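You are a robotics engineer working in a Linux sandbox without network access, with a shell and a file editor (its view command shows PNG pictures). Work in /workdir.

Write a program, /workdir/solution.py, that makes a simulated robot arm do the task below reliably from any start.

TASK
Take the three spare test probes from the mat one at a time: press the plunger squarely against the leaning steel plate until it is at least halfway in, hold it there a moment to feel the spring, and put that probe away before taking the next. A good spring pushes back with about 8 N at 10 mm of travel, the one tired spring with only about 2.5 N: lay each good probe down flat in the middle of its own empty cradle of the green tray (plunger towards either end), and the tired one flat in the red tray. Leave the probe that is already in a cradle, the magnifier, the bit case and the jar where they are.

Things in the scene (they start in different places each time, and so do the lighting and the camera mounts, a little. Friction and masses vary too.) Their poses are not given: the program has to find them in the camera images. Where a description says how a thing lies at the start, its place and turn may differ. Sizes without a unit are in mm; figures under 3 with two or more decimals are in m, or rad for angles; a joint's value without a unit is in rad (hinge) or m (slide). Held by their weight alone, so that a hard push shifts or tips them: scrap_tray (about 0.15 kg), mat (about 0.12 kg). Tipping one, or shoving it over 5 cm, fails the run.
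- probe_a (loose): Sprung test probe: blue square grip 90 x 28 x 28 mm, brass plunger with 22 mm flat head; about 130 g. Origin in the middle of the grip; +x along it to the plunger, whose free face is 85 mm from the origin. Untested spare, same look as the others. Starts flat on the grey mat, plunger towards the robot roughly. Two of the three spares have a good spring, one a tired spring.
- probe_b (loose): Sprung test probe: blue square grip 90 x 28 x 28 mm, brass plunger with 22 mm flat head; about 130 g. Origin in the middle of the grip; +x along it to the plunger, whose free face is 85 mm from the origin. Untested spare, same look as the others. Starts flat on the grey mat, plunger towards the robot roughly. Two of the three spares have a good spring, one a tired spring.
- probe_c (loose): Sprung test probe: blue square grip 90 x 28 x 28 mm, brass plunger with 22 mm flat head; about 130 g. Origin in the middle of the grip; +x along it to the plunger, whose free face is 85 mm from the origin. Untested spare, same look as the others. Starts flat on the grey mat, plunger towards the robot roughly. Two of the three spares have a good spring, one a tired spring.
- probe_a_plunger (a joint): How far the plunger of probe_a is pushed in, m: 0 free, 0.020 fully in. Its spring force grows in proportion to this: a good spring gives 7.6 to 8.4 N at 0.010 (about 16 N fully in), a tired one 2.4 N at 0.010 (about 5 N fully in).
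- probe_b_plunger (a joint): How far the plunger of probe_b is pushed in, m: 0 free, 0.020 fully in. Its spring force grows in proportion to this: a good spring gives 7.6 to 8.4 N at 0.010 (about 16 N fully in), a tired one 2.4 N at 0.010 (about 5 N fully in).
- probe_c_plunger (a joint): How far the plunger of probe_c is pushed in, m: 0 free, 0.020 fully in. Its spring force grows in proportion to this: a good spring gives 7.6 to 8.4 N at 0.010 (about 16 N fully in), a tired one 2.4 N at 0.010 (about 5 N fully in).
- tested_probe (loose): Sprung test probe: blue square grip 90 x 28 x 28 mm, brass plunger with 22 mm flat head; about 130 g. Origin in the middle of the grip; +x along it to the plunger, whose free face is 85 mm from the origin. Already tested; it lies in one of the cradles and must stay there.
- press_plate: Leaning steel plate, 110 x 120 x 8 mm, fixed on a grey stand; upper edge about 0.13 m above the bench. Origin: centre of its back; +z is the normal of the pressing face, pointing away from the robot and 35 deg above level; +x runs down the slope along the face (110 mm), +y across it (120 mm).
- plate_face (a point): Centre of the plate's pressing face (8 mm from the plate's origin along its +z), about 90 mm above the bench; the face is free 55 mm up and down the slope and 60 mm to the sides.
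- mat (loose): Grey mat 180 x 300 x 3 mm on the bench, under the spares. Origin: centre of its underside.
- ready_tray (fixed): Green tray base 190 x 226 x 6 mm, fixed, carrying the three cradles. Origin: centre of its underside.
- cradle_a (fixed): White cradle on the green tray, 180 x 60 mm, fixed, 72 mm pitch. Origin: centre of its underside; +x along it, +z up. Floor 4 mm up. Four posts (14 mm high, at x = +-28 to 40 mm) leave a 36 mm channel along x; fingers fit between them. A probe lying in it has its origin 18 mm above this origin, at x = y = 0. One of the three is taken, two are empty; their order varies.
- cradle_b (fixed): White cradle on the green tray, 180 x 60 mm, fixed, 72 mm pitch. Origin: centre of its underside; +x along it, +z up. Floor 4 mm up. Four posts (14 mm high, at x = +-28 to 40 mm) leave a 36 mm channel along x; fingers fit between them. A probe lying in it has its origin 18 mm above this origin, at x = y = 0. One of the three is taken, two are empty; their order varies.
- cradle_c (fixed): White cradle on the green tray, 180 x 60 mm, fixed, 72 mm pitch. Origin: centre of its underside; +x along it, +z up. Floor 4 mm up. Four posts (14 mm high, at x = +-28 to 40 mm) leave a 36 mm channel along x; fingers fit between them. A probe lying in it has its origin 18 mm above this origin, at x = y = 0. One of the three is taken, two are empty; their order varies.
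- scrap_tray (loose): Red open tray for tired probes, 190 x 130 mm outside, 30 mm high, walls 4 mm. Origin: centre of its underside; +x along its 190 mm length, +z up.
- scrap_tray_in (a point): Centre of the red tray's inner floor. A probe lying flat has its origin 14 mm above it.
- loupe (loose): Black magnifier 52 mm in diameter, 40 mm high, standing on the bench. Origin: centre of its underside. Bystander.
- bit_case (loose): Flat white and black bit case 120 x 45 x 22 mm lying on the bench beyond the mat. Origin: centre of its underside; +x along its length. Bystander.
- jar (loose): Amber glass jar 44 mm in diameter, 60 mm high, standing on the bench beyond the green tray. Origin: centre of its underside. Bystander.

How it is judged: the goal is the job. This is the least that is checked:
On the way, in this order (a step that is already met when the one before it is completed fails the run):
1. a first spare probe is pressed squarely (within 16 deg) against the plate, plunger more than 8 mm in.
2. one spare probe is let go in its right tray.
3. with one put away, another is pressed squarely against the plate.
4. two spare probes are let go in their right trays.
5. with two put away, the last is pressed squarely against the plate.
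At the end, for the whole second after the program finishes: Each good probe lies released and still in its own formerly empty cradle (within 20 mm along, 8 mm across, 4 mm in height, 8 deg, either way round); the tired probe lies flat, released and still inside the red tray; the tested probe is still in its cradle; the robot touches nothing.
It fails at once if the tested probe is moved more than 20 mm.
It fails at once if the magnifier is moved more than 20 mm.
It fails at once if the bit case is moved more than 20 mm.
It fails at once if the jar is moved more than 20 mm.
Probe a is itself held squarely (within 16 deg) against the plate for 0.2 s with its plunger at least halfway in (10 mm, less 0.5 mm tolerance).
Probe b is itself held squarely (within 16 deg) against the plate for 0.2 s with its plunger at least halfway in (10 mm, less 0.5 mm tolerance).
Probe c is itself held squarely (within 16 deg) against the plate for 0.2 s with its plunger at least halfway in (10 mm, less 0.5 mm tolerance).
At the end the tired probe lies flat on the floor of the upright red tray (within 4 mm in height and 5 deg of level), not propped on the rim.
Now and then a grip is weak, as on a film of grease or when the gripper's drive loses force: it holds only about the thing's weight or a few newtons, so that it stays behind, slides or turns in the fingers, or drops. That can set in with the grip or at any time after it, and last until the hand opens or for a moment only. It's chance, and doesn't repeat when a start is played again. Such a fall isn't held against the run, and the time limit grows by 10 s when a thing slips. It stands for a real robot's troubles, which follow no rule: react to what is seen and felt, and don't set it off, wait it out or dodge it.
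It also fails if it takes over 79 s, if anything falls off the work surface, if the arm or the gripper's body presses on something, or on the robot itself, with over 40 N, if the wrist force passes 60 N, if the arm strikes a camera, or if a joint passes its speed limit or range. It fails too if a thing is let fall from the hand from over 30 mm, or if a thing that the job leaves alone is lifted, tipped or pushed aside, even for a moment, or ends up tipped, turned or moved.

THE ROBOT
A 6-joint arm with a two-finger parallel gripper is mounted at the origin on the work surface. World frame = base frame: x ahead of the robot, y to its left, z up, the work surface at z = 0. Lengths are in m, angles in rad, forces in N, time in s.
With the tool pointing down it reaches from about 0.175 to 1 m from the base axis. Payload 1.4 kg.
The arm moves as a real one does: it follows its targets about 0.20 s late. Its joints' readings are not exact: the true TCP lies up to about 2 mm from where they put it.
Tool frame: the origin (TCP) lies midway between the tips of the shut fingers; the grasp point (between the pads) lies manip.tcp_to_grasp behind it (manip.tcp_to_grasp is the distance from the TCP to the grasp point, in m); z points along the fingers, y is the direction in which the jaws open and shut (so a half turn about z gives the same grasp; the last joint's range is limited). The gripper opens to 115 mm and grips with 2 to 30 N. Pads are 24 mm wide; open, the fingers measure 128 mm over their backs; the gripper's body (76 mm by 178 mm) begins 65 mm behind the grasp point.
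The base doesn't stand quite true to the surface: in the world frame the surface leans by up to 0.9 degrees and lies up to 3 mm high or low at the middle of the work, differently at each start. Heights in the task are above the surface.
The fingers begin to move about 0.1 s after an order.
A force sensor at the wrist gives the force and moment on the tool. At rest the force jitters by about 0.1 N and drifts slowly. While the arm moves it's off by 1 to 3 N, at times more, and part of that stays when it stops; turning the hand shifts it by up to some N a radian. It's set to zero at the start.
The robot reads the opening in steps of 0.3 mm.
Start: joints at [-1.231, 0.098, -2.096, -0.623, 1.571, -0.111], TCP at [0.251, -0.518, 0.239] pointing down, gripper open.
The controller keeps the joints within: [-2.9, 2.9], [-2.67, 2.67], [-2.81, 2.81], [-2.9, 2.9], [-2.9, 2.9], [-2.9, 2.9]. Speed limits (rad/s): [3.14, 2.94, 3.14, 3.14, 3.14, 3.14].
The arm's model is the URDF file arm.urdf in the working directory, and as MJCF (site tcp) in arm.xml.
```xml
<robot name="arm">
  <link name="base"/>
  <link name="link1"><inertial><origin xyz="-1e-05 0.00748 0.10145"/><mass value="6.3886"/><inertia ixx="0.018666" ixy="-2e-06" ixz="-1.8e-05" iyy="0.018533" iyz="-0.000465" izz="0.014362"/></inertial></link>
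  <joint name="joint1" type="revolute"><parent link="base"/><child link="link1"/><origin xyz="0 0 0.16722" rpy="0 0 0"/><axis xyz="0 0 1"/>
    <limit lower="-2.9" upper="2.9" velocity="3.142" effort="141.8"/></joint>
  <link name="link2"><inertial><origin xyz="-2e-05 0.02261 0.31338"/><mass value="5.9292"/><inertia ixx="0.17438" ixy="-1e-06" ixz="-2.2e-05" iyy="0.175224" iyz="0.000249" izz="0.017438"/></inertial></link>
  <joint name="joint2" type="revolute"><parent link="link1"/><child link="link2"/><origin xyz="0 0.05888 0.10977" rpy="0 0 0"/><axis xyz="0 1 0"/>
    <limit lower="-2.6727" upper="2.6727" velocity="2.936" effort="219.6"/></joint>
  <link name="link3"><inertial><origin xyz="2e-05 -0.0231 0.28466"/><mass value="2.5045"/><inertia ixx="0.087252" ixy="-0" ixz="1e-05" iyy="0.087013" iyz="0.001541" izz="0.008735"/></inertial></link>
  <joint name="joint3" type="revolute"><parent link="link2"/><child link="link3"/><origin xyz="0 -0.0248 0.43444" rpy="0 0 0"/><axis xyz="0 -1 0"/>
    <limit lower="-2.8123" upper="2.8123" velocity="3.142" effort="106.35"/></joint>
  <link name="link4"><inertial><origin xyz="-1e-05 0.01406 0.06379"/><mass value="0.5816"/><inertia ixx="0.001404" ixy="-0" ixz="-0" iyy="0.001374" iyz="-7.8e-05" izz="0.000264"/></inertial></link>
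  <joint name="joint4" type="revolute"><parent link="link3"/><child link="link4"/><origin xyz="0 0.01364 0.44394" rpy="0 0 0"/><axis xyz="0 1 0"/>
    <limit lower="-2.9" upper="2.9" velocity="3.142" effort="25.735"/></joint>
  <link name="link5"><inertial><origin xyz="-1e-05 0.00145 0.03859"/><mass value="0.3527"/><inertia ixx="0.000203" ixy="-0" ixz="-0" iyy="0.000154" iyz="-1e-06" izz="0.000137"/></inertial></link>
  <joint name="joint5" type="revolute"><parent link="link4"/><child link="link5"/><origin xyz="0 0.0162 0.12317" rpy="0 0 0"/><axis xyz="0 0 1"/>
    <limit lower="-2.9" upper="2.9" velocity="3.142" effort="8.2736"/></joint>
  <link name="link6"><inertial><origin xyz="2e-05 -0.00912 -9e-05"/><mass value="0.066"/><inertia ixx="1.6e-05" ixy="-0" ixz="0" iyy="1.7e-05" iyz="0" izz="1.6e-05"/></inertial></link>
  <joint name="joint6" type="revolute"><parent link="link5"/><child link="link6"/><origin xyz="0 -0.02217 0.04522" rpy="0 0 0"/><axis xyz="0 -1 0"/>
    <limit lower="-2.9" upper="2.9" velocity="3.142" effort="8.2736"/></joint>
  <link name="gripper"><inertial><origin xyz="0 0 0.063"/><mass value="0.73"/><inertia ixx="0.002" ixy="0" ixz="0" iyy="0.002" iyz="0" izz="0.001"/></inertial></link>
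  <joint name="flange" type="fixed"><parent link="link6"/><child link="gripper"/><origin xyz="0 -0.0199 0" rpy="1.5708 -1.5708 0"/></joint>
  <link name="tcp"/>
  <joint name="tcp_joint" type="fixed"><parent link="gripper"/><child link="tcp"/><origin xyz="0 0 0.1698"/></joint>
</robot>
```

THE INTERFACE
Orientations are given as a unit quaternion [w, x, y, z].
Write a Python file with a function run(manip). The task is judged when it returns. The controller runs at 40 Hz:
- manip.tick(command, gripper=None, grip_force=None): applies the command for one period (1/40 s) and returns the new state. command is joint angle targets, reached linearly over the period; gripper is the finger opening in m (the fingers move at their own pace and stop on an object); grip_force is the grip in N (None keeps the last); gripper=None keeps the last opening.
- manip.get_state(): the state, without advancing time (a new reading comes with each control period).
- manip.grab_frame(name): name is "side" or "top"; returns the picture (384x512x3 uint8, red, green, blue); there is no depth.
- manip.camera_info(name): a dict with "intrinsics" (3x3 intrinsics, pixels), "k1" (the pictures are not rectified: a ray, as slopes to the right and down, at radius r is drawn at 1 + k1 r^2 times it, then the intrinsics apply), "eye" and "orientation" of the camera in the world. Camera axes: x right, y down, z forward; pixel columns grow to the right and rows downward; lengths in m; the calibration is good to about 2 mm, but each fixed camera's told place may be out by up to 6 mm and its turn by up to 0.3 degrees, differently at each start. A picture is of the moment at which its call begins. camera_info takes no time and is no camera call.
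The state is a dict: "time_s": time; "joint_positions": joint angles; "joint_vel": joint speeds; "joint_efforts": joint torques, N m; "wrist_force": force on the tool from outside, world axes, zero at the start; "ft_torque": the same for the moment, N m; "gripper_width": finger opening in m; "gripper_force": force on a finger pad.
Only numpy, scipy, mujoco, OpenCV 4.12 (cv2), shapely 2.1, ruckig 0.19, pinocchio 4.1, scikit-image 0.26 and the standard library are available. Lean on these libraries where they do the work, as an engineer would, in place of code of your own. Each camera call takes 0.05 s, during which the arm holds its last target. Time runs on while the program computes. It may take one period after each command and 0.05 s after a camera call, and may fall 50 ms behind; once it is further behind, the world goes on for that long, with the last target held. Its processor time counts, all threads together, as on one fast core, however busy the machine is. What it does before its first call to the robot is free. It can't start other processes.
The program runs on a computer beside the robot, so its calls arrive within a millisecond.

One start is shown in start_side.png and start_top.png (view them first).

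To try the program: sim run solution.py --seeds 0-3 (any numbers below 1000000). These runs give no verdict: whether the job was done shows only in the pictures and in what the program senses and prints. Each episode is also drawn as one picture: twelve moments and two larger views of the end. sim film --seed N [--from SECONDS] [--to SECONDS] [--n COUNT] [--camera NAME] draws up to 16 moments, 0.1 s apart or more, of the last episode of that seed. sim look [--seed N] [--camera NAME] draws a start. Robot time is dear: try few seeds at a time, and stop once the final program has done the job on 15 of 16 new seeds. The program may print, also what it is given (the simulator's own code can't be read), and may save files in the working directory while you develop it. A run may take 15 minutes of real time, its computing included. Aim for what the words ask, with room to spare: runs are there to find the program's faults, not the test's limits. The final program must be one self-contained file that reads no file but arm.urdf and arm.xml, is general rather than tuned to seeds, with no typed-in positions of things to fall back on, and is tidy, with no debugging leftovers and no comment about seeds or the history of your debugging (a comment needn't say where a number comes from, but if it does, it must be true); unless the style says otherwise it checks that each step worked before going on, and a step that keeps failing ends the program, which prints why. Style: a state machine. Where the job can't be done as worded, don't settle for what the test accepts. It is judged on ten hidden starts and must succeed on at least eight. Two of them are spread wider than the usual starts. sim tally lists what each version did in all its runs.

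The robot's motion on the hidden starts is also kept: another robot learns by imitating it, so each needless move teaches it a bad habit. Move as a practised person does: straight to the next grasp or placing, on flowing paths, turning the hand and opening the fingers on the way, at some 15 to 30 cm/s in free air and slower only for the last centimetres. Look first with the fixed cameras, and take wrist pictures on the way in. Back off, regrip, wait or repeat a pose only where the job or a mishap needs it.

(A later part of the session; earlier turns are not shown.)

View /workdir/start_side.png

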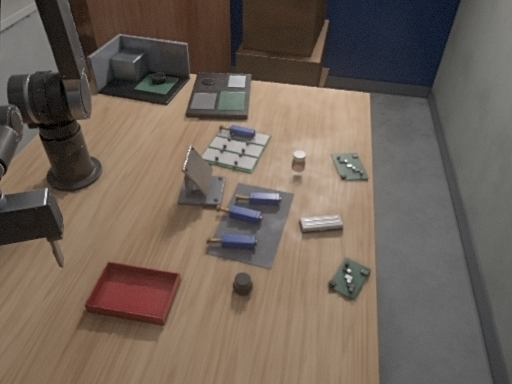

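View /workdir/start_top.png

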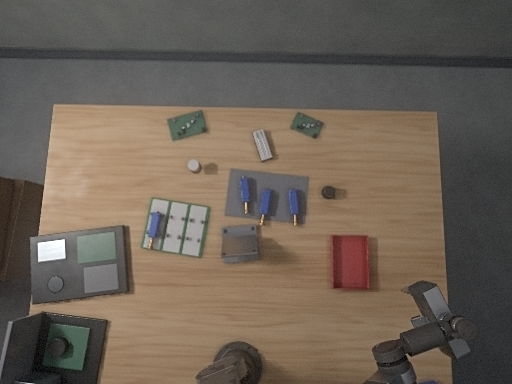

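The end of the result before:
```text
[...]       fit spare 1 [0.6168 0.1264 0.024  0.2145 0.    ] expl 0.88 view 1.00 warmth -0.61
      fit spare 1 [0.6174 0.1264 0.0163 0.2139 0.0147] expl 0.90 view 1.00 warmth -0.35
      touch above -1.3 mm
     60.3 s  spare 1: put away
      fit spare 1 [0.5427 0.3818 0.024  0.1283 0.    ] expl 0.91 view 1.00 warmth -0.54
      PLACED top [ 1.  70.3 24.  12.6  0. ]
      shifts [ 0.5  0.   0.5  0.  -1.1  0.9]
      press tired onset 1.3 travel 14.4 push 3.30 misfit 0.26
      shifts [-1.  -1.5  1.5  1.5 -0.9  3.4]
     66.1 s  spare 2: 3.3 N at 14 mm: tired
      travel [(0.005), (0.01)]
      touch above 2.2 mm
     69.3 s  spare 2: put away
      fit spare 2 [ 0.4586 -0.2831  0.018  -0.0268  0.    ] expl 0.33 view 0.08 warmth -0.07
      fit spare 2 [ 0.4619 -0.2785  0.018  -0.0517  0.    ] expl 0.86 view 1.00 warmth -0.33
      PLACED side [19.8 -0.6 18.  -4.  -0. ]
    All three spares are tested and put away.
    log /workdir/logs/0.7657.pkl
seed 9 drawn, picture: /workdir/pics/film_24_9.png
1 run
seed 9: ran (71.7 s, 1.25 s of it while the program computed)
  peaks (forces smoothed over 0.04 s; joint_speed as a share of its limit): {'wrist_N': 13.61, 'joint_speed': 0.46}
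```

```bash
cd /workdir && cat solution.py | sed -n 1,620p
```

```bash
cd /workdir && sed -n 620,1250p solution.py; sim tally
```

```text
"""Test three sprung probes against a leaning plate and sort them into their trays.

Box models of the things are fitted to the pictures of both fixed cameras. A Kalman filter
merges these sightings with sightings of the probe in the hand, which ties the cameras to the
arm. The wrist force sets the depth of each press, tells the springs apart and finds the floor
of the trays. A state machine (class Job) does the work.

Frames. Probe: +x runs from the plunger to the tail. Plate: origin on the bench below the
centre of the face, +x out of the face. Hand: origin at the grasp point, +z up the fingers,
y across the jaws; a hand pose is written (x, y, z, yaw, pitch).
"""
from collections import deque
from dataclasses import dataclass
from itertools import product

import cv2
import numpy as np
import pinocchio as pin
from scipy.linalg import block_diag
from scipy.optimize import least_squares, linear_sum_assignment
from scipy.spatial.transform import Rotation

cv2.setNumThreads(1)

DT = 1 / 40
EYE = np.eye(4)
UP = np.array([0.0, 0.0, 1.0])

PROBE_SIZE = (0.090, 0.028, 0.028)
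PROBE_REACH = 0.085                     # from the probe's origin to the plunger's free face
PLATE_RISE = np.radians(35)
CRADLE_Y = (-0.072, 0.0, 0.072)
ON_MAT, IN_CRADLE, IN_SCRAP = 0.017, 0.024, 0.018   # height of a lying probe's origin
SCRAP_OFFSET = 0.018                    # centres the whole probe, plunger and all, in the red tray
SPRINGS = {"good": 800.0, "tired": 240.0}           # N/m
MISFIT = {"good": 1.2, "tired": 0.55}               # N; a sliding grip can mimic only a tired spring

FIRM_GRIP, LIGHT_GRIP = 30.0, 6.0       # N; a light grip lets the probe pivot
NARROW = 0.033                          # least opening with which a probe is approached
CARRY_HEIGHT = 0.12                     # of the grasp point; clears all but the plate
STANDOFF = 0.018                        # gap to the plate at which the press begins
PRESS_TRAVEL, LEAST_TRAVEL = 0.015, 0.011
ARM_GIVE = 0.00027                      # m/N by which the arm yields along the probe
TRIES = 5                               # grasps of one probe before giving up


class Failure(Exception):
    """The job cannot go on."""


class Dropped(Exception):
    """The fingers have closed on nothing."""


class Blocked(Exception):
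    """The hand has met something on its way."""


# ---------------------------------------------------------------- geometry

def pose(xyz=(0, 0, 0), rotvec=(0, 0, 0)):
    T = np.eye(4)
    T[:3, :3] = pin.exp3(np.array(rotvec, float))
    T[:3, 3] = xyz
    return T


def upright(x, y, z, yaw=0.0, pitch=0.0):
    """Pose without roll: turned by yaw, then pitched about its own y axis."""
    cy, sy, cp, sp = np.cos(yaw), np.sin(yaw), np.cos(pitch), np.sin(pitch)
    return np.array([[cy * cp, -sy, cy * sp, x], [sy * cp, cy, sy * sp, y],
                     [-sp, 0, cp, z], [0, 0, 0, 1]])


def wrap(angle, period=2 * np.pi):
    return (angle + period / 2) % period - period / 2


def coordinates(T, near_yaw=0.0):
    """Inverse of upright(), with the yaw taken nearest to near_yaw."""
    yaw = near_yaw + wrap(np.arctan2(-T[0, 1], T[1, 1]) - near_yaw)
    return np.array([*T[:3, 3], yaw, np.arctan2(-T[2, 0], T[2, 2])])


def apply(T, points):
    return np.asarray(points) @ T[:3, :3].T + T[:3, 3]


inv = np.linalg.inv
HALF_TURN = upright(0, 0, 0, np.pi)
FACE = upright(0, 0, 0.090, 0, -PLATE_RISE)      # in the plate frame; its x is the face's normal

CORNERS = np.array([(x, y, z) for x in (-.5, .5) for y in (-.5, .5) for z in (-.5, .5)])
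QUADS = np.array([(0, 1, 3, 2), (4, 6, 7, 5), (0, 4, 5, 1), (2, 3, 7, 6), (0, 2, 6, 4), (1, 5, 7, 3)])


def box(centre, size, T=EYE):
    return apply(T, CORNERS * size + centre)


# Models are lists of boxes in painting order: later ones hide earlier ones.
SIDES = (-1, 1)
GRIP = np.array([box((0, 0, 0), PROBE_SIZE)])
PLUNGER = np.array([box((-0.063, 0, 0), (0.036, 0.011, 0.011)), box((-0.083, 0, 0), (0.004, 0.02, 0.02))])
PROBE = np.r_[PLUNGER, GRIP]
STUDDED_GRIP = np.r_[GRIP, [box((0.048, 0, 0), (0.006, 0.011, 0.011))]]     # with the brass stud in its tail
STAND = np.array(
    [box((0.0035, 0, 0.006), (0.13, 0.13, 0.012))]
    + [box((0.0535, 0.05 * s, 0.013), (0.009, 0.009, 0.002)) for s in SIDES]
    + [box((-0.034, 0, 0.056), (0.02, 0.06, 0.088)), box((-0.004, 0, 0), (0.008, 0.12, 0.11), FACE)]
    + [box((0.0005, 0.05 * s, 0.045), (0.001, 0.008, 0.008), FACE) for s in SIDES])
READY_TRAY = np.array(
    [box((0, 0, 0.003), (0.19, 0.226, 0.006))]
    + [box((0, y, 0.008), (0.18, 0.06, 0.004)) for y in CRADLE_Y[::-1]])
MAT = np.array([box((0, 0, 0.0015), (0.18, 0.3, 0.003))])
STAND_SOLIDS = STAND[[0, 3, 4]]
POSTS = np.array([box((0.034 * i, y + 0.024 * j, 0.017), (0.012, 0.012, 0.014))
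                  for y, i, j in product(CRADLE_Y, SIDES, SIDES)])
SCRAP_TRAY = np.array([box((0, 0, 0.015), (0.19, 0.13, 0.03))])
SCRAP_WALLS = np.array([box((0.093 * s, 0, 0.015), (0.004, 0.13, 0.03)) for s in SIDES]
                       + [box((0, 0.063 * s, 0.015), (0.19, 0.004, 0.03)) for s in SIDES])
PALM_BOUNDS = np.array([box((0, 0, 0.11), (0.076, 0.178, 0.09))])      # for keeping clear
PALM_SHELL = np.array([box((0, 0, 0.103), (0.05, 0.178, 0.07))])       # as it shows in pictures


def fingers(opening):
    return np.array([box((0, s * (opening / 2 + 0.0035), 0.0268), (0.024, 0.007, 0.0765)) for s in SIDES])


# ---------------------------------------------------------------- pictures

class Camera:
    def __init__(self, info):
        K = np.asarray(info["intrinsics"])
        self.focal, self.centre, self.k1 = np.diag(K)[:2], K[:2, 2], info["k1"]
        self.told = pose(info["eye"], Rotation.from_quat(np.roll(info["orientation"], -1)).as_rotvec())
        self.pose = self.told

    def corrected(self, correction):
        return self.told @ pose(correction[:3], correction[3:])

    def project(self, points, T=None):
        T = self.pose if T is None else T
        local = (points - T[:3, 3]) @ T[:3, :3]
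        ray = local[..., :2] / local[..., 2:]
        return ray * (1 + self.k1 * (ray * ray).sum(-1, keepdims=True)) * self.focal + self.centre

    def visible_quads(self, boxes):
        """For each box, which of its six faces look towards the camera."""
        centres = boxes[:, QUADS].mean(2)
        out, view = centres - boxes.mean(1, keepdims=True), self.pose[:3, 3] - centres
        return (out * view).sum(2) > 0.03 * np.linalg.norm(out, axis=2) * np.linalg.norm(view, axis=2)


class Picture:
    """One frame, split into brightness (sharp) and colour differences (blurred, but quiet)."""
    LUMA_BLUR, COLOUR_BLUR = 0.65, 1.8

    def __init__(self, camera, frame):
        red, green, blue = cv2.split(np.float32(frame))
        self.camera = camera
        self.luma = 0.299 * red + 0.587 * green + 0.114 * blue
        self.soft = cv2.GaussianBlur(self.luma, (0, 0), 1.7)
        self.warm = red - blue
        self.warmth = self.warm / (self.soft + 10)   # about the same in light and shade
        self.magenta = (red + blue) / 2 - green      # near zero on wood, brass and greys


def paint(camera, boxes, visible, pixels, blur):
    """Blurred share of each pixel taken by each visible face, and the share left free."""
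    owner, quad = np.nonzero(visible)
    corners = camera.project(boxes)[owner[:, None], QUADS[quad]]
    normals = (np.roll(corners, -1, 1) - corners)[..., ::-1] * (1, -1)
    normals /= (np.linalg.norm(normals, axis=2, keepdims=True) + 1e-9) * blur
    distance = np.float32(normals @ pixels - (normals * corners).sum(2, keepdims=True))
    inside = np.tanh(distance * (0.798 + 0.0357 * distance * distance)) / 2      # normal cdf - 1/2
    cover = np.maximum(inside[:, :2] + inside[:, 2:], 0).prod(1)
    free = np.ones(pixels.shape[1], np.float32)
    for index in range(len(boxes) - 1, -1, -1):
        mine = owner == index
        taken = cover[mine].sum(0)
        cover[mine] *= free
        free = free * np.maximum(1 - taken, 0)
    return cover, free


class Fit:
    """Fits a moving box model, among still boxes, to a picture.

    Every face gets the flat colour that suits it best, drawn towards the mean of its box; an
    earlier picture may stand for the background. The mode "magenta" compares that channel pixel
    by pixel. The other modes compare the differences between neighbouring pixels, so that
    shading and shadows hardly count.
    """
    MODES = {   # channels and their weights, blur, by differences, margin, noise, pull to the mean
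        "magenta": (dict(magenta=1), Picture.COLOUR_BLUR, False, 5, 2.0, 6.0),
        "soft": (dict(warm=2, magenta=4, soft=1), Picture.COLOUR_BLUR, True, 5, 2.0, 0.1),
        "colour": (dict(warm=2, magenta=4), Picture.COLOUR_BLUR, True, 5, 2.0, 3.0),
        "sharp": (dict(luma=1), Picture.LUMA_BLUR, True, 3, 4.0, 0.2)}

    def __init__(self, picture, mode, model, start, steps, behind=(), front=(), background=None):
        weights, self.blur, self.edges, margin, noise, self.pull = self.MODES[mode]
        self.camera, self.model = picture.camera, model
        start, steps = np.array(start, float), np.array(steps, float)
        boxes = model(start)
        self.visible = self.camera.visible_quads(boxes)
        rows, columns = self.choose_pixels(boxes, margin, picture.luma.shape)

        def channels(source):
            return np.array([weight * getattr(source, name)[rows, columns] for name, weight in weights.items()], float)

        self.seen = self.compared(channels(picture))
        self.front, self.unhidden, front_tie = self.still(front)
        self.behind, uncovered, behind_tie = self.still(behind)
        rest = [*(channels(background) / 50 if background else ()), np.ones(len(rows))]
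        self.behind = np.vstack([self.behind, rest * uncovered])
        self.tie = block_diag(self.tied(self.visible), front_tie, behind_tie, 1e-3 * np.eye(len(rest)))

        # The parameters are counted in steps from an offset, which sets the difference quotients' width.
        result = least_squares(lambda x: self.residual(start + (x - 100) * steps), np.full(len(start), 100.0),
                               diff_step=2e-4, x_scale=0.01, loss="soft_l1", f_scale=noise,
                               max_nfev=10, xtol=3e-4, ftol=1e-4)
        self.x = start + (result.x - 100) * steps
        cover = paint(self.camera, model(self.x), self.visible, self.pixels, self.blur)[0].sum(0)
        core = (cover * self.unhidden) ** 6
        self.in_view = (cover * self.unhidden).sum() / cover.sum()
        self.warmth = core @ picture.warmth[rows, columns] / (core.sum() + 1e-9)
        self.is_blue = self.warmth < -0.12

    def choose_pixels(self, boxes, margin, shape):
        outline = self.camera.project(boxes.reshape(-1, 3))
        mask = np.zeros(shape, np.uint8)
        cv2.fillConvexPoly(mask, cv2.convexHull(np.int32(np.round(outline))), 1)
        mask = cv2.dilate(mask, cv2.getStructuringElement(cv2.MORPH_ELLIPSE, (2 * margin + 1,) * 2))
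        if not mask.any():
            raise Failure("a thing lies outside the pictures")
        left, top, width, height = cv2.boundingRect(mask)
        mask = mask[top:top + height, left:left + width] > 0
        number = np.cumsum(mask).reshape(mask.shape) - 1
        down, across = mask[1:] & mask[:-1], mask[:, 1:] & mask[:, :-1]
        self.pairs = (np.r_[number[1:][down], number[:, 1:][across]],
                      np.r_[number[:-1][down], number[:, :-1][across]])
        rows, columns = np.nonzero(mask) + np.array([[top], [left]])
        self.pixels = np.array([columns, rows], float)
        return rows, columns

    def tied(self, visible):
        """Penalty on the colour differences between the faces of one box."""
        owner = np.nonzero(visible)[0]
        same = owner[:, None] == owner
        return (self.pull + 0.01) * np.eye(len(owner)) - self.pull * same / same.sum(1)

    def still(self, models):
        boxes = np.concatenate([np.zeros((0, 8, 3)), *models])
        outlines = self.camera.project(boxes)
        boxes = boxes[((outlines.max(1) > self.pixels.min(1) - 3) & (outlines.min(1) < self.pixels.max(1) + 3)).all(1)]
        visible = self.camera.visible_quads(boxes)
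        return *paint(self.camera, boxes, visible, self.pixels, self.blur), self.tied(visible)

    def compared(self, rows):
        return rows[:, self.pairs[0]] - rows[:, self.pairs[1]] if self.edges else rows

    def residual(self, x):
        cover, free = paint(self.camera, self.model(x), self.visible, self.pixels, self.blur)
        layers = self.compared(np.vstack([cover * self.unhidden, self.front, self.behind * (free * self.unhidden)]))
        colours = np.linalg.solve(layers @ layers.T + self.tie, layers @ self.seen.T)
        return (colours.T @ layers - self.seen).ravel()


class Plan:
    """The bench within the arm's reach as seen from straight above."""
    CELL = 0.004
    X, Y = np.meshgrid(np.arange(0.15, 0.95, CELL), np.arange(-0.65, 0.65, CELL), indexing="ij")

    def __init__(self, camera, height):
        self.pixels = np.float32(camera.project(np.dstack([self.X, self.Y, np.full_like(self.X, height)])))

    def __call__(self, channel):
        return cv2.remap(channel, self.pixels, None, cv2.INTER_LINEAR, borderMode=cv2.BORDER_REPLICATE)

    @classmethod
    def rectangle(cls, x, y, place, size):
        along = (x - place[0]) * np.cos(place[2]) + (y - place[1]) * np.sin(place[2])
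        across = (y - place[1]) * np.cos(place[2]) - (x - place[0]) * np.sin(place[2])
        return (np.clip((size[0] / 2 - abs(along)) / cls.CELL + 0.5, 0, 1)
                * np.clip((size[1] / 2 - abs(across)) / cls.CELL + 0.5, 0, 1))

    @classmethod
    def match(cls, image, rectangles, yaws, what, least):
        """Best (x, y, yaw) of a pattern of weighted rectangles (x, y, length, width, weight)."""
        reach = int(max(np.hypot(abs(x) + a / 2, abs(y) + b / 2) for x, y, a, b, _ in rectangles) / cls.CELL)
        gx, gy = np.mgrid[-reach:reach + 1, -reach:reach + 1] * cls.CELL
        image = cv2.copyMakeBorder(np.float32(image), *[reach] * 4, cv2.BORDER_REPLICATE)
        found = []
        for yaw in np.radians(yaws):
            pattern = sum(weight * cls.rectangle(gx, gy, (*apply(upright(0, 0, 0, yaw), (x, y, 0))[:2], yaw), size)
                          for x, y, *size, weight in rectangles)
            scores = cv2.matchTemplate(image, np.float32(pattern / pattern[pattern > 0].sum()), cv2.TM_CCORR)
            _, score, _, (j, i) = cv2.minMaxLoc(scores)
            found.append((score, cls.X[i, j], cls.Y[i, j], yaw))
        score, *place = max(found)
        if score < least:
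            raise Failure(f"the {what} is not to be seen")
        return np.array(place)


def find_probes(top):
    """Rough (x, y, yaw) of the four blue grips in the top picture; the yaw is up to a half turn."""
    plan = Plan(top.camera, 0.028)
    blue = np.clip(-plan(top.warmth) / 0.6, 0, 1) * np.clip(plan(top.magenta) / 4, 0, 1)
< truncated lines 311-314 >
...0, 90, 10), "probe", 0.1))
        blue *= 1 - Plan.rectangle(Plan.X, Plan.Y, found[-1], (0.104, 0.04))
    return found


def tail_shift(picture, T):
    """How much further back the blue of a probe ends in the picture than it would at T."""
    along = np.arange(0.015, 0.085, 0.0005)
    pixels = np.float32(picture.camera.project(apply(T, along[:, None] * (1, 0, 0))))
    warmth = cv2.remap(picture.warmth, pixels[None], None, cv2.INTER_LINEAR)[0]
    bluest = np.minimum.accumulate(warmth)
    ended = (bluest < -0.12) & (warmth > bluest / 2)
    return along[ended.argmax()] - 0.040 if ended.any() else -0.03     # blur and stud cost the blue 5 mm


def brass_ahead(picture, T):
    """How much yellower than its sides the picture is where a probe at T has its plunger."""
    spots = np.array([[(x, y, 0) for x in np.linspace(-0.083, -0.06, 6)] for y in (0, -0.018, 0.018)])
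    pixels = np.float32(picture.camera.project(apply(T, spots)))
    yellow = (picture.warm - 4 * picture.magenta) / (picture.soft + 10)
    middle, left, right = cv2.remap(yellow, pixels, None, cv2.INTER_LINEAR).mean(1)
    return middle - (left + right) / 2


def find_furniture(top):
    """Rough (x, y, yaw) of the green tray, the mat and the plate in the top picture."""
    plan = Plan(top.camera, 0.01)
    magenta = plan(top.magenta)
    magenta -= np.median(magenta)
    ready = Plan.match(np.clip(-magenta / 10, 0, 1),
                       [(0, y, 0.18, 0.012, 1) for y in (-0.108, -0.036, 0.036, 0.108)]
                       + [(0, y, 0.17, 0.04, -0.42) for y in CRADLE_Y], range(-60, 61, 5), "green tray", 0.3)
    warmth = plan(top.warmth)
    grey = np.clip(2 - 2.5 * warmth / np.median(warmth), 0, 1) * np.clip(3 + magenta / 5, 0, 1)
    grey *= 1 - Plan.rectangle(Plan.X, Plan.Y, ready, (0.2, 0.236))
    mat = Plan.match(grey, [(0, 0, 0.18, 0.3, 2.5), (0, 0, 0.22, 0.34, -1.5)], range(-60, 61, 6), "mat", 0.4)
    grey *= 1 - Plan.rectangle(Plan.X, Plan.Y, mat, (0.19, 0.31))
    # The steel face may mirror the wood, so the foot in front of it and behind it counts most.
    plate = Plan.match(grey, [(0.05, 0, 0.034, 0.125, 1), (-0.052, 0, 0.018, 0.125, 1),
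                              (0.0035, 0, 0.13, 0.13, 1.1), (0.0035, 0, 0.18, 0.18, -0.8)],
                       range(-42, 43, 6), "plate", 0.3)
    return ready, mat, plate


def find_scrap_tray(top):
    """Rough (x, y, yaw) of the red tray in the top picture."""
    red = np.clip(Plan(top.camera, 0.02)(top.magenta) / 10 - 1.5, 0, 1)
    return Plan.match(red, [(0, 0, 0.19, 0.13, 2), (0, 0, 0.22, 0.16, -1)], range(-90, 90, 10), "red tray", 0.4)


# ---------------------------------------------------------------- scene estimate

class Scene:
    """Kalman filter over the cameras' errors, the bench plane, the things and the held probe."""
    MIDDLE = (0.55, 0.0)            # where the bench's height is reckoned

    def __init__(self, cameras):
        self.cameras = cameras
        self.mean, self.cov, self.slots = np.zeros(0), np.zeros((0, 0)), {}
        for name in cameras:
            self.reset(name, np.zeros(6), [0.0035] * 3 + [0.003] * 3)
        self.reset("bench", np.zeros(3), [0.002, 0.009, 0.009])

    def reset(self, name, value, spread):
        if name not in self.slots:
            self.slots[name] = slice(len(self.mean), len(self.mean) + len(value))
            self.mean, self.cov = np.pad(self.mean, (0, len(value))), np.pad(self.cov, (0, len(value)))
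        slot = self.slots[name]
        self.mean[slot] = value
        self.cov[slot, :] = self.cov[:, slot] = 0
        self.cov[slot, slot] = np.diag(np.square(spread))

    def add(self, name, place, height=0.0, lies_flat=True):
        """Starts afresh with a thing at about (x, y, yaw), its origin at height above the bench."""
        free = not lies_flat
        self.reset(name, (*place[:2], height, place[2], 0), (0.03, 0.03, 0.012 * free, 0.3, 0.25 * free))

    def value(self, name, state=None):
        return (self.mean if state is None else state)[self.slots[name]]

    def on_bench(self, place, state=None):
        """World pose of (x, y, height above the bench, yaw, pitch)."""
        level, roll, pitch = self.value("bench", state)
        x, y = place[:2]
        z = level + roll * (y - self.MIDDLE[1]) - pitch * (x - self.MIDDLE[0])
        return pose((x, y, z), (roll, pitch, 0)) @ upright(0, 0, *place[2:])

    def pose(self, name, state=None):
        return self.on_bench(self.value(name, state), state)

    def boxes(self, name, model):
        return apply(self.pose(name), model)

    def update(self, names, mismatch, noise, gate=np.inf):
        """Drives mismatch(state) towards zero, unless it is over gate standard deviations."""
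        miss = mismatch(self.mean)
        H = np.zeros((len(miss), len(self.mean)))
        for index in np.r_[tuple(self.slots[name] for name in names)]:
            nudged = self.mean.copy()
            nudged[index] += 1e-6
            H[:, index] = (mismatch(nudged) - miss) / 1e-6
        weight = inv(H @ self.cov @ H.T + np.diag(np.square(noise)))
        surprise = np.sqrt(miss @ weight @ miss)
        if surprise > gate:
            return False
        gain = self.cov @ H.T @ weight
        self.mean = self.mean - gain @ miss
        self.cov = self.cov - gain @ H @ self.cov
        self.cov = (self.cov + self.cov.T) / 2
        for name, camera in self.cameras.items():
            camera.pose = camera.corrected(self.value(name))
        return True

    def sight(self, view, name, predicted, fitted, noise, gate=5.0):
        """Takes in that the pose predicted(state) appears in a view as the fitted pose does.

        The noise is that of the origin's column and row (pixels) and of the x axis' slant (rad).
        """
        camera = self.cameras[view]

        def image(T, eye):
            origin, ahead = camera.project(apply(T, [(0, 0, 0), (0.03, 0, 0)]), eye)
            return np.array([*origin, np.arctan2(*(ahead - origin)[::-1])])

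        seen = image(fitted, camera.pose)

        def mismatch(state):
            miss = image(predicted(state), camera.corrected(self.value(view, state))) - seen
            return np.array([miss[0], miss[1], wrap(miss[2])])

        return self.update((view, "bench", name), mismatch, noise, gate)


# ---------------------------------------------------------------- paths

def surface_points(boxes, spacing=0.012):
    """Points along the edges of the boxes and across their undersides."""
    points = []
    for corners in boxes:
        axes = corners[[4, 2, 1]] - corners[0]
        counts = [np.linspace(0, 1, 2 + int(np.linalg.norm(axis) / spacing)) for axis in axes]
        grid = np.stack(np.meshgrid(*counts), -1).reshape(-1, 3)
        points.append(corners[0] + grid[((grid % 1 == 0).sum(1) >= 2) | (grid[:, 2] == 0)] @ axes)
    return np.vstack(points)


def clearance(points, boxes):
    """Least distance from the points to the boxes; negative inside."""
    least = np.inf
    for corners in boxes:
        axes = corners[[4, 2, 1]] - corners[0]
        size = np.linalg.norm(axes, axis=1)
        beyond = abs((points - corners.mean(0)) @ (axes.T / size)) - size / 2
        least = min(least, (np.linalg.norm(np.maximum(beyond, 0), axis=1) + np.minimum(beyond.max(1), 0)).min())
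    return least


def smoothstep(u):
    u = np.clip(u, 0, 1)
    return u * u * (3 - 2 * u)


def rounded_path(start, vias, goal, straight):
    """Hand poses along a polyline with rounded corners.

    Its first and last stretch, of the lengths in straight, keep their direction and do not turn.
    """
    knots = [start[:3], *vias, goal[:3]]
    legs = np.maximum(np.linalg.norm(np.diff(knots, axis=0), axis=1), 1e-6)
    room = legs / 2
    room[0], room[-1] = max(legs[0] - straight[0], 0), max(legs[-1] - straight[1], 0)
    u = np.linspace(0, 1, 30)[:, None]
    points = [knots[0]]
    for i in range(1, len(knots) - 1):
        before = knots[i] + (knots[i - 1] - knots[i]) * min(room[i - 1], 0.14) / legs[i - 1]
        after = knots[i] + (knots[i + 1] - knots[i]) * min(room[i], 0.14) / legs[i]
        points.extend((1 - u) ** 2 * before + 2 * u * (1 - u) * knots[i] + u ** 2 * after)
    points = np.array(points + [knots[-1]])
    run = np.r_[0, np.cumsum(np.linalg.norm(np.diff(points, axis=0), axis=1) + 1e-9)]
    even = np.linspace(0, run[-1], 160)
    ends = np.minimum(straight, run[-1] / 3)
    turned = smoothstep((even - ends[0]) / (run[-1] - ends.sum()))[:, None]
    return np.column_stack([np.interp(even, run, axis) for axis in points.T]
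                           + [start[3:] + turned * (goal[3:] - start[3:])])


def timed(path, top_speed=0.29, arrival=0.05, stop=True):
    """One hand pose per control period along the path, slowing to the arrival speed at its end."""
    acceleration, lever = 0.9, 0.2              # a turn of 1 rad counts as this much way
    steps = np.diff(path * (1, 1, 1, lever, lever), axis=0)
    lengths = np.linalg.norm(steps, axis=1) + 1e-9
    run = np.r_[0, np.cumsum(lengths)]
    bend = np.linalg.norm(np.diff(steps / lengths[:, None], axis=0), axis=1) / lengths[1:]
    speed = np.r_[0, np.sqrt(1.5 * acceleration / (bend + 1e-6)), 0 if stop else arrival]
    speed = np.minimum(np.minimum(speed, top_speed), arrival + 4 * (run[-1] - run))
    for i, length in enumerate(lengths):
        speed[i + 1] = min(speed[i + 1], np.sqrt(speed[i] ** 2 + 2 * acceleration * length))
    for i, length in reversed(list(enumerate(lengths))):
        speed[i] = min(speed[i], np.sqrt(speed[i + 1] ** 2 + 2 * acceleration * length))
    times = np.r_[0, np.cumsum(2 * lengths / (speed[1:] + speed[:-1]))]
    progress = np.interp(np.arange(-3, times[-1] / DT + (5 if stop else 1)) * DT, times, run)
    progress = np.convolve(progress, np.ones(5) / 5, "valid")
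    return np.column_stack([np.interp(progress, run, axis) for axis in path.T])


# ---------------------------------------------------------------- arm

class Arm:
    """The robot, commanded in hand poses."""
    LIMITS = np.array([2.9, 2.67, 2.81, 2.9, 2.9, 2.9]) - 0.02
    FLANGE = 0.158                              # height of the wrist flange above the grasp point
    STEP = 0.8 * 2.94 * DT                      # largest change of a joint target in one period

    def __init__(self, manip):
        self.model = pin.buildModelFromUrdf("arm.urdf")
        self.data, self.tcp = self.model.createData(), self.model.getFrameId("tcp")
        self.manip = manip
        self.hand_in_tool = pose((0, 0, -manip.tcp_to_grasp), (np.pi, 0, 0))
        self.state = manip.get_state()
        self.joints = np.array(self.state["joint_positions"])
        self.target = self.home = coordinates(self.hand())
        self.opening, self.grip = self.state["gripper_width"], FIRM_GRIP
        self.holding = False
        self.force_offset = np.zeros(3)         # the sensor's slowly changing reading in free air
        self.loads = deque([np.zeros(6)], maxlen=10)       # recent wrist forces and moments

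    @property
    def width(self):
        return self.state["gripper_width"]

    def force(self, samples=1):
        return np.mean(list(self.loads)[-samples:], axis=0)[:3]

    def touched_side(self):
        """Just after touching down: +1 if the support is on the hand's +y side, else -1."""
        force, moment = np.split(self.loads[-1] - np.mean(list(self.loads)[:6], axis=0), 2)
        hand = self.hand()
        lever = -self.FLANGE * hand[:3, 2] - 0.02 * UP      # from the flange to the probe's underside
        return np.sign((moment - np.cross(lever, force)) @ np.cross(hand[:3, 1], UP))

    def hand(self):
        """The hand's measured pose."""
        pin.framesForwardKinematics(self.model, self.data, np.array(self.state["joint_positions"]))
        return self.data.oMf[self.tcp].homogeneous @ self.hand_in_tool

    def solve(self, target, joints):
        """Joint angles near the given ones that put the hand at target."""
        goal = pin.SE3(upright(*target) @ inv(self.hand_in_tool))
        for _ in range(40):
            pin.framesForwardKinematics(self.model, self.data, joints)
            error = pin.log6(self.data.oMf[self.tcp].actInv(goal)).vector
            if np.linalg.norm(error) < 1e-5:
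                return joints
            J = pin.computeFrameJacobian(self.model, self.data, joints, self.tcp)
            step = J.T @ np.linalg.solve(J @ J.T + 1e-6 * np.eye(6), error)
            joints = joints + step * min(1, 0.3 / abs(step).max())
        return None

    def can_take(self, target):
        """Whether the hand gets to target with joint range to spare, the wrist clear of plate and base."""
        heading = np.arctan2(target[1], target[0])
        joints = self.solve(target, np.r_[heading, self.joints[1:5], heading - target[3]])
        if joints is None or (self.LIMITS - abs(joints)).min() < 0.1:
            return False
        wrist = self.data.oMi[4].translation
        return wrist[2] > 0.19 and np.hypot(*wrist[:2]) > 0.17

    def links(self):
        """Rough boxes round the arm's links, for telling what it hides."""
        hand = self.hand()
        ends = [self.data.oMi[i].translation.copy() for i in (3, 4, 6)] + [apply(hand, (0, 0, 0.13))]
        boxes = []
        for a, b, thickness in zip(ends, ends[1:], (0.12, 0.09, 0.06)):
            x, y, z = b - a
            along = upright(*(a + b) / 2, np.arctan2(y, x), -np.arctan2(z, np.hypot(x, y)))
            boxes.append(box((0, 0, 0), (np.linalg.norm(b - a) + 0.06, thickness, thickness), along))
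        return np.r_[apply(hand, np.r_[fingers(self.width), PALM_SHELL]), boxes]

    def tick(self, target=None):
        """Commands the hand pose for one period, or for more where a joint would be too fast."""
        goal = self.joints
        if target is not None:
            goal, self.target = self.solve(target, self.joints), np.array(target)
            if goal is None or (abs(goal) > self.LIMITS).any():
                raise Failure("the way leads out of the arm's reach")
        periods = 1 + int(abs(goal - self.joints).max() / self.STEP)
        for joints in np.linspace(self.joints, goal, periods + 1)[1:]:
            self.state = self.manip.tick(joints, gripper=self.opening, grip_force=self.grip)
            self.loads.append(np.r_[self.state["wrist_force"], self.state["ft_torque"]])
        self.joints = goal
        if self.holding and self.width < 0.022:
            self.holding = False
            raise Dropped

    def wait(self, seconds):
        for _ in range(round(seconds / DT)):
            self.tick()

    def settle(self, within):
        """Waits, but not for long, until the hand has caught up with its target."""
        for _ in range(16):
            if np.linalg.norm(self.hand()[:3, 3] - self.target[:3]) < within:
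                break
            self.tick()

    def follow(self, poses):
        """Runs through the poses; gives way and raises Blocked if the hand is pushed back hard."""
```

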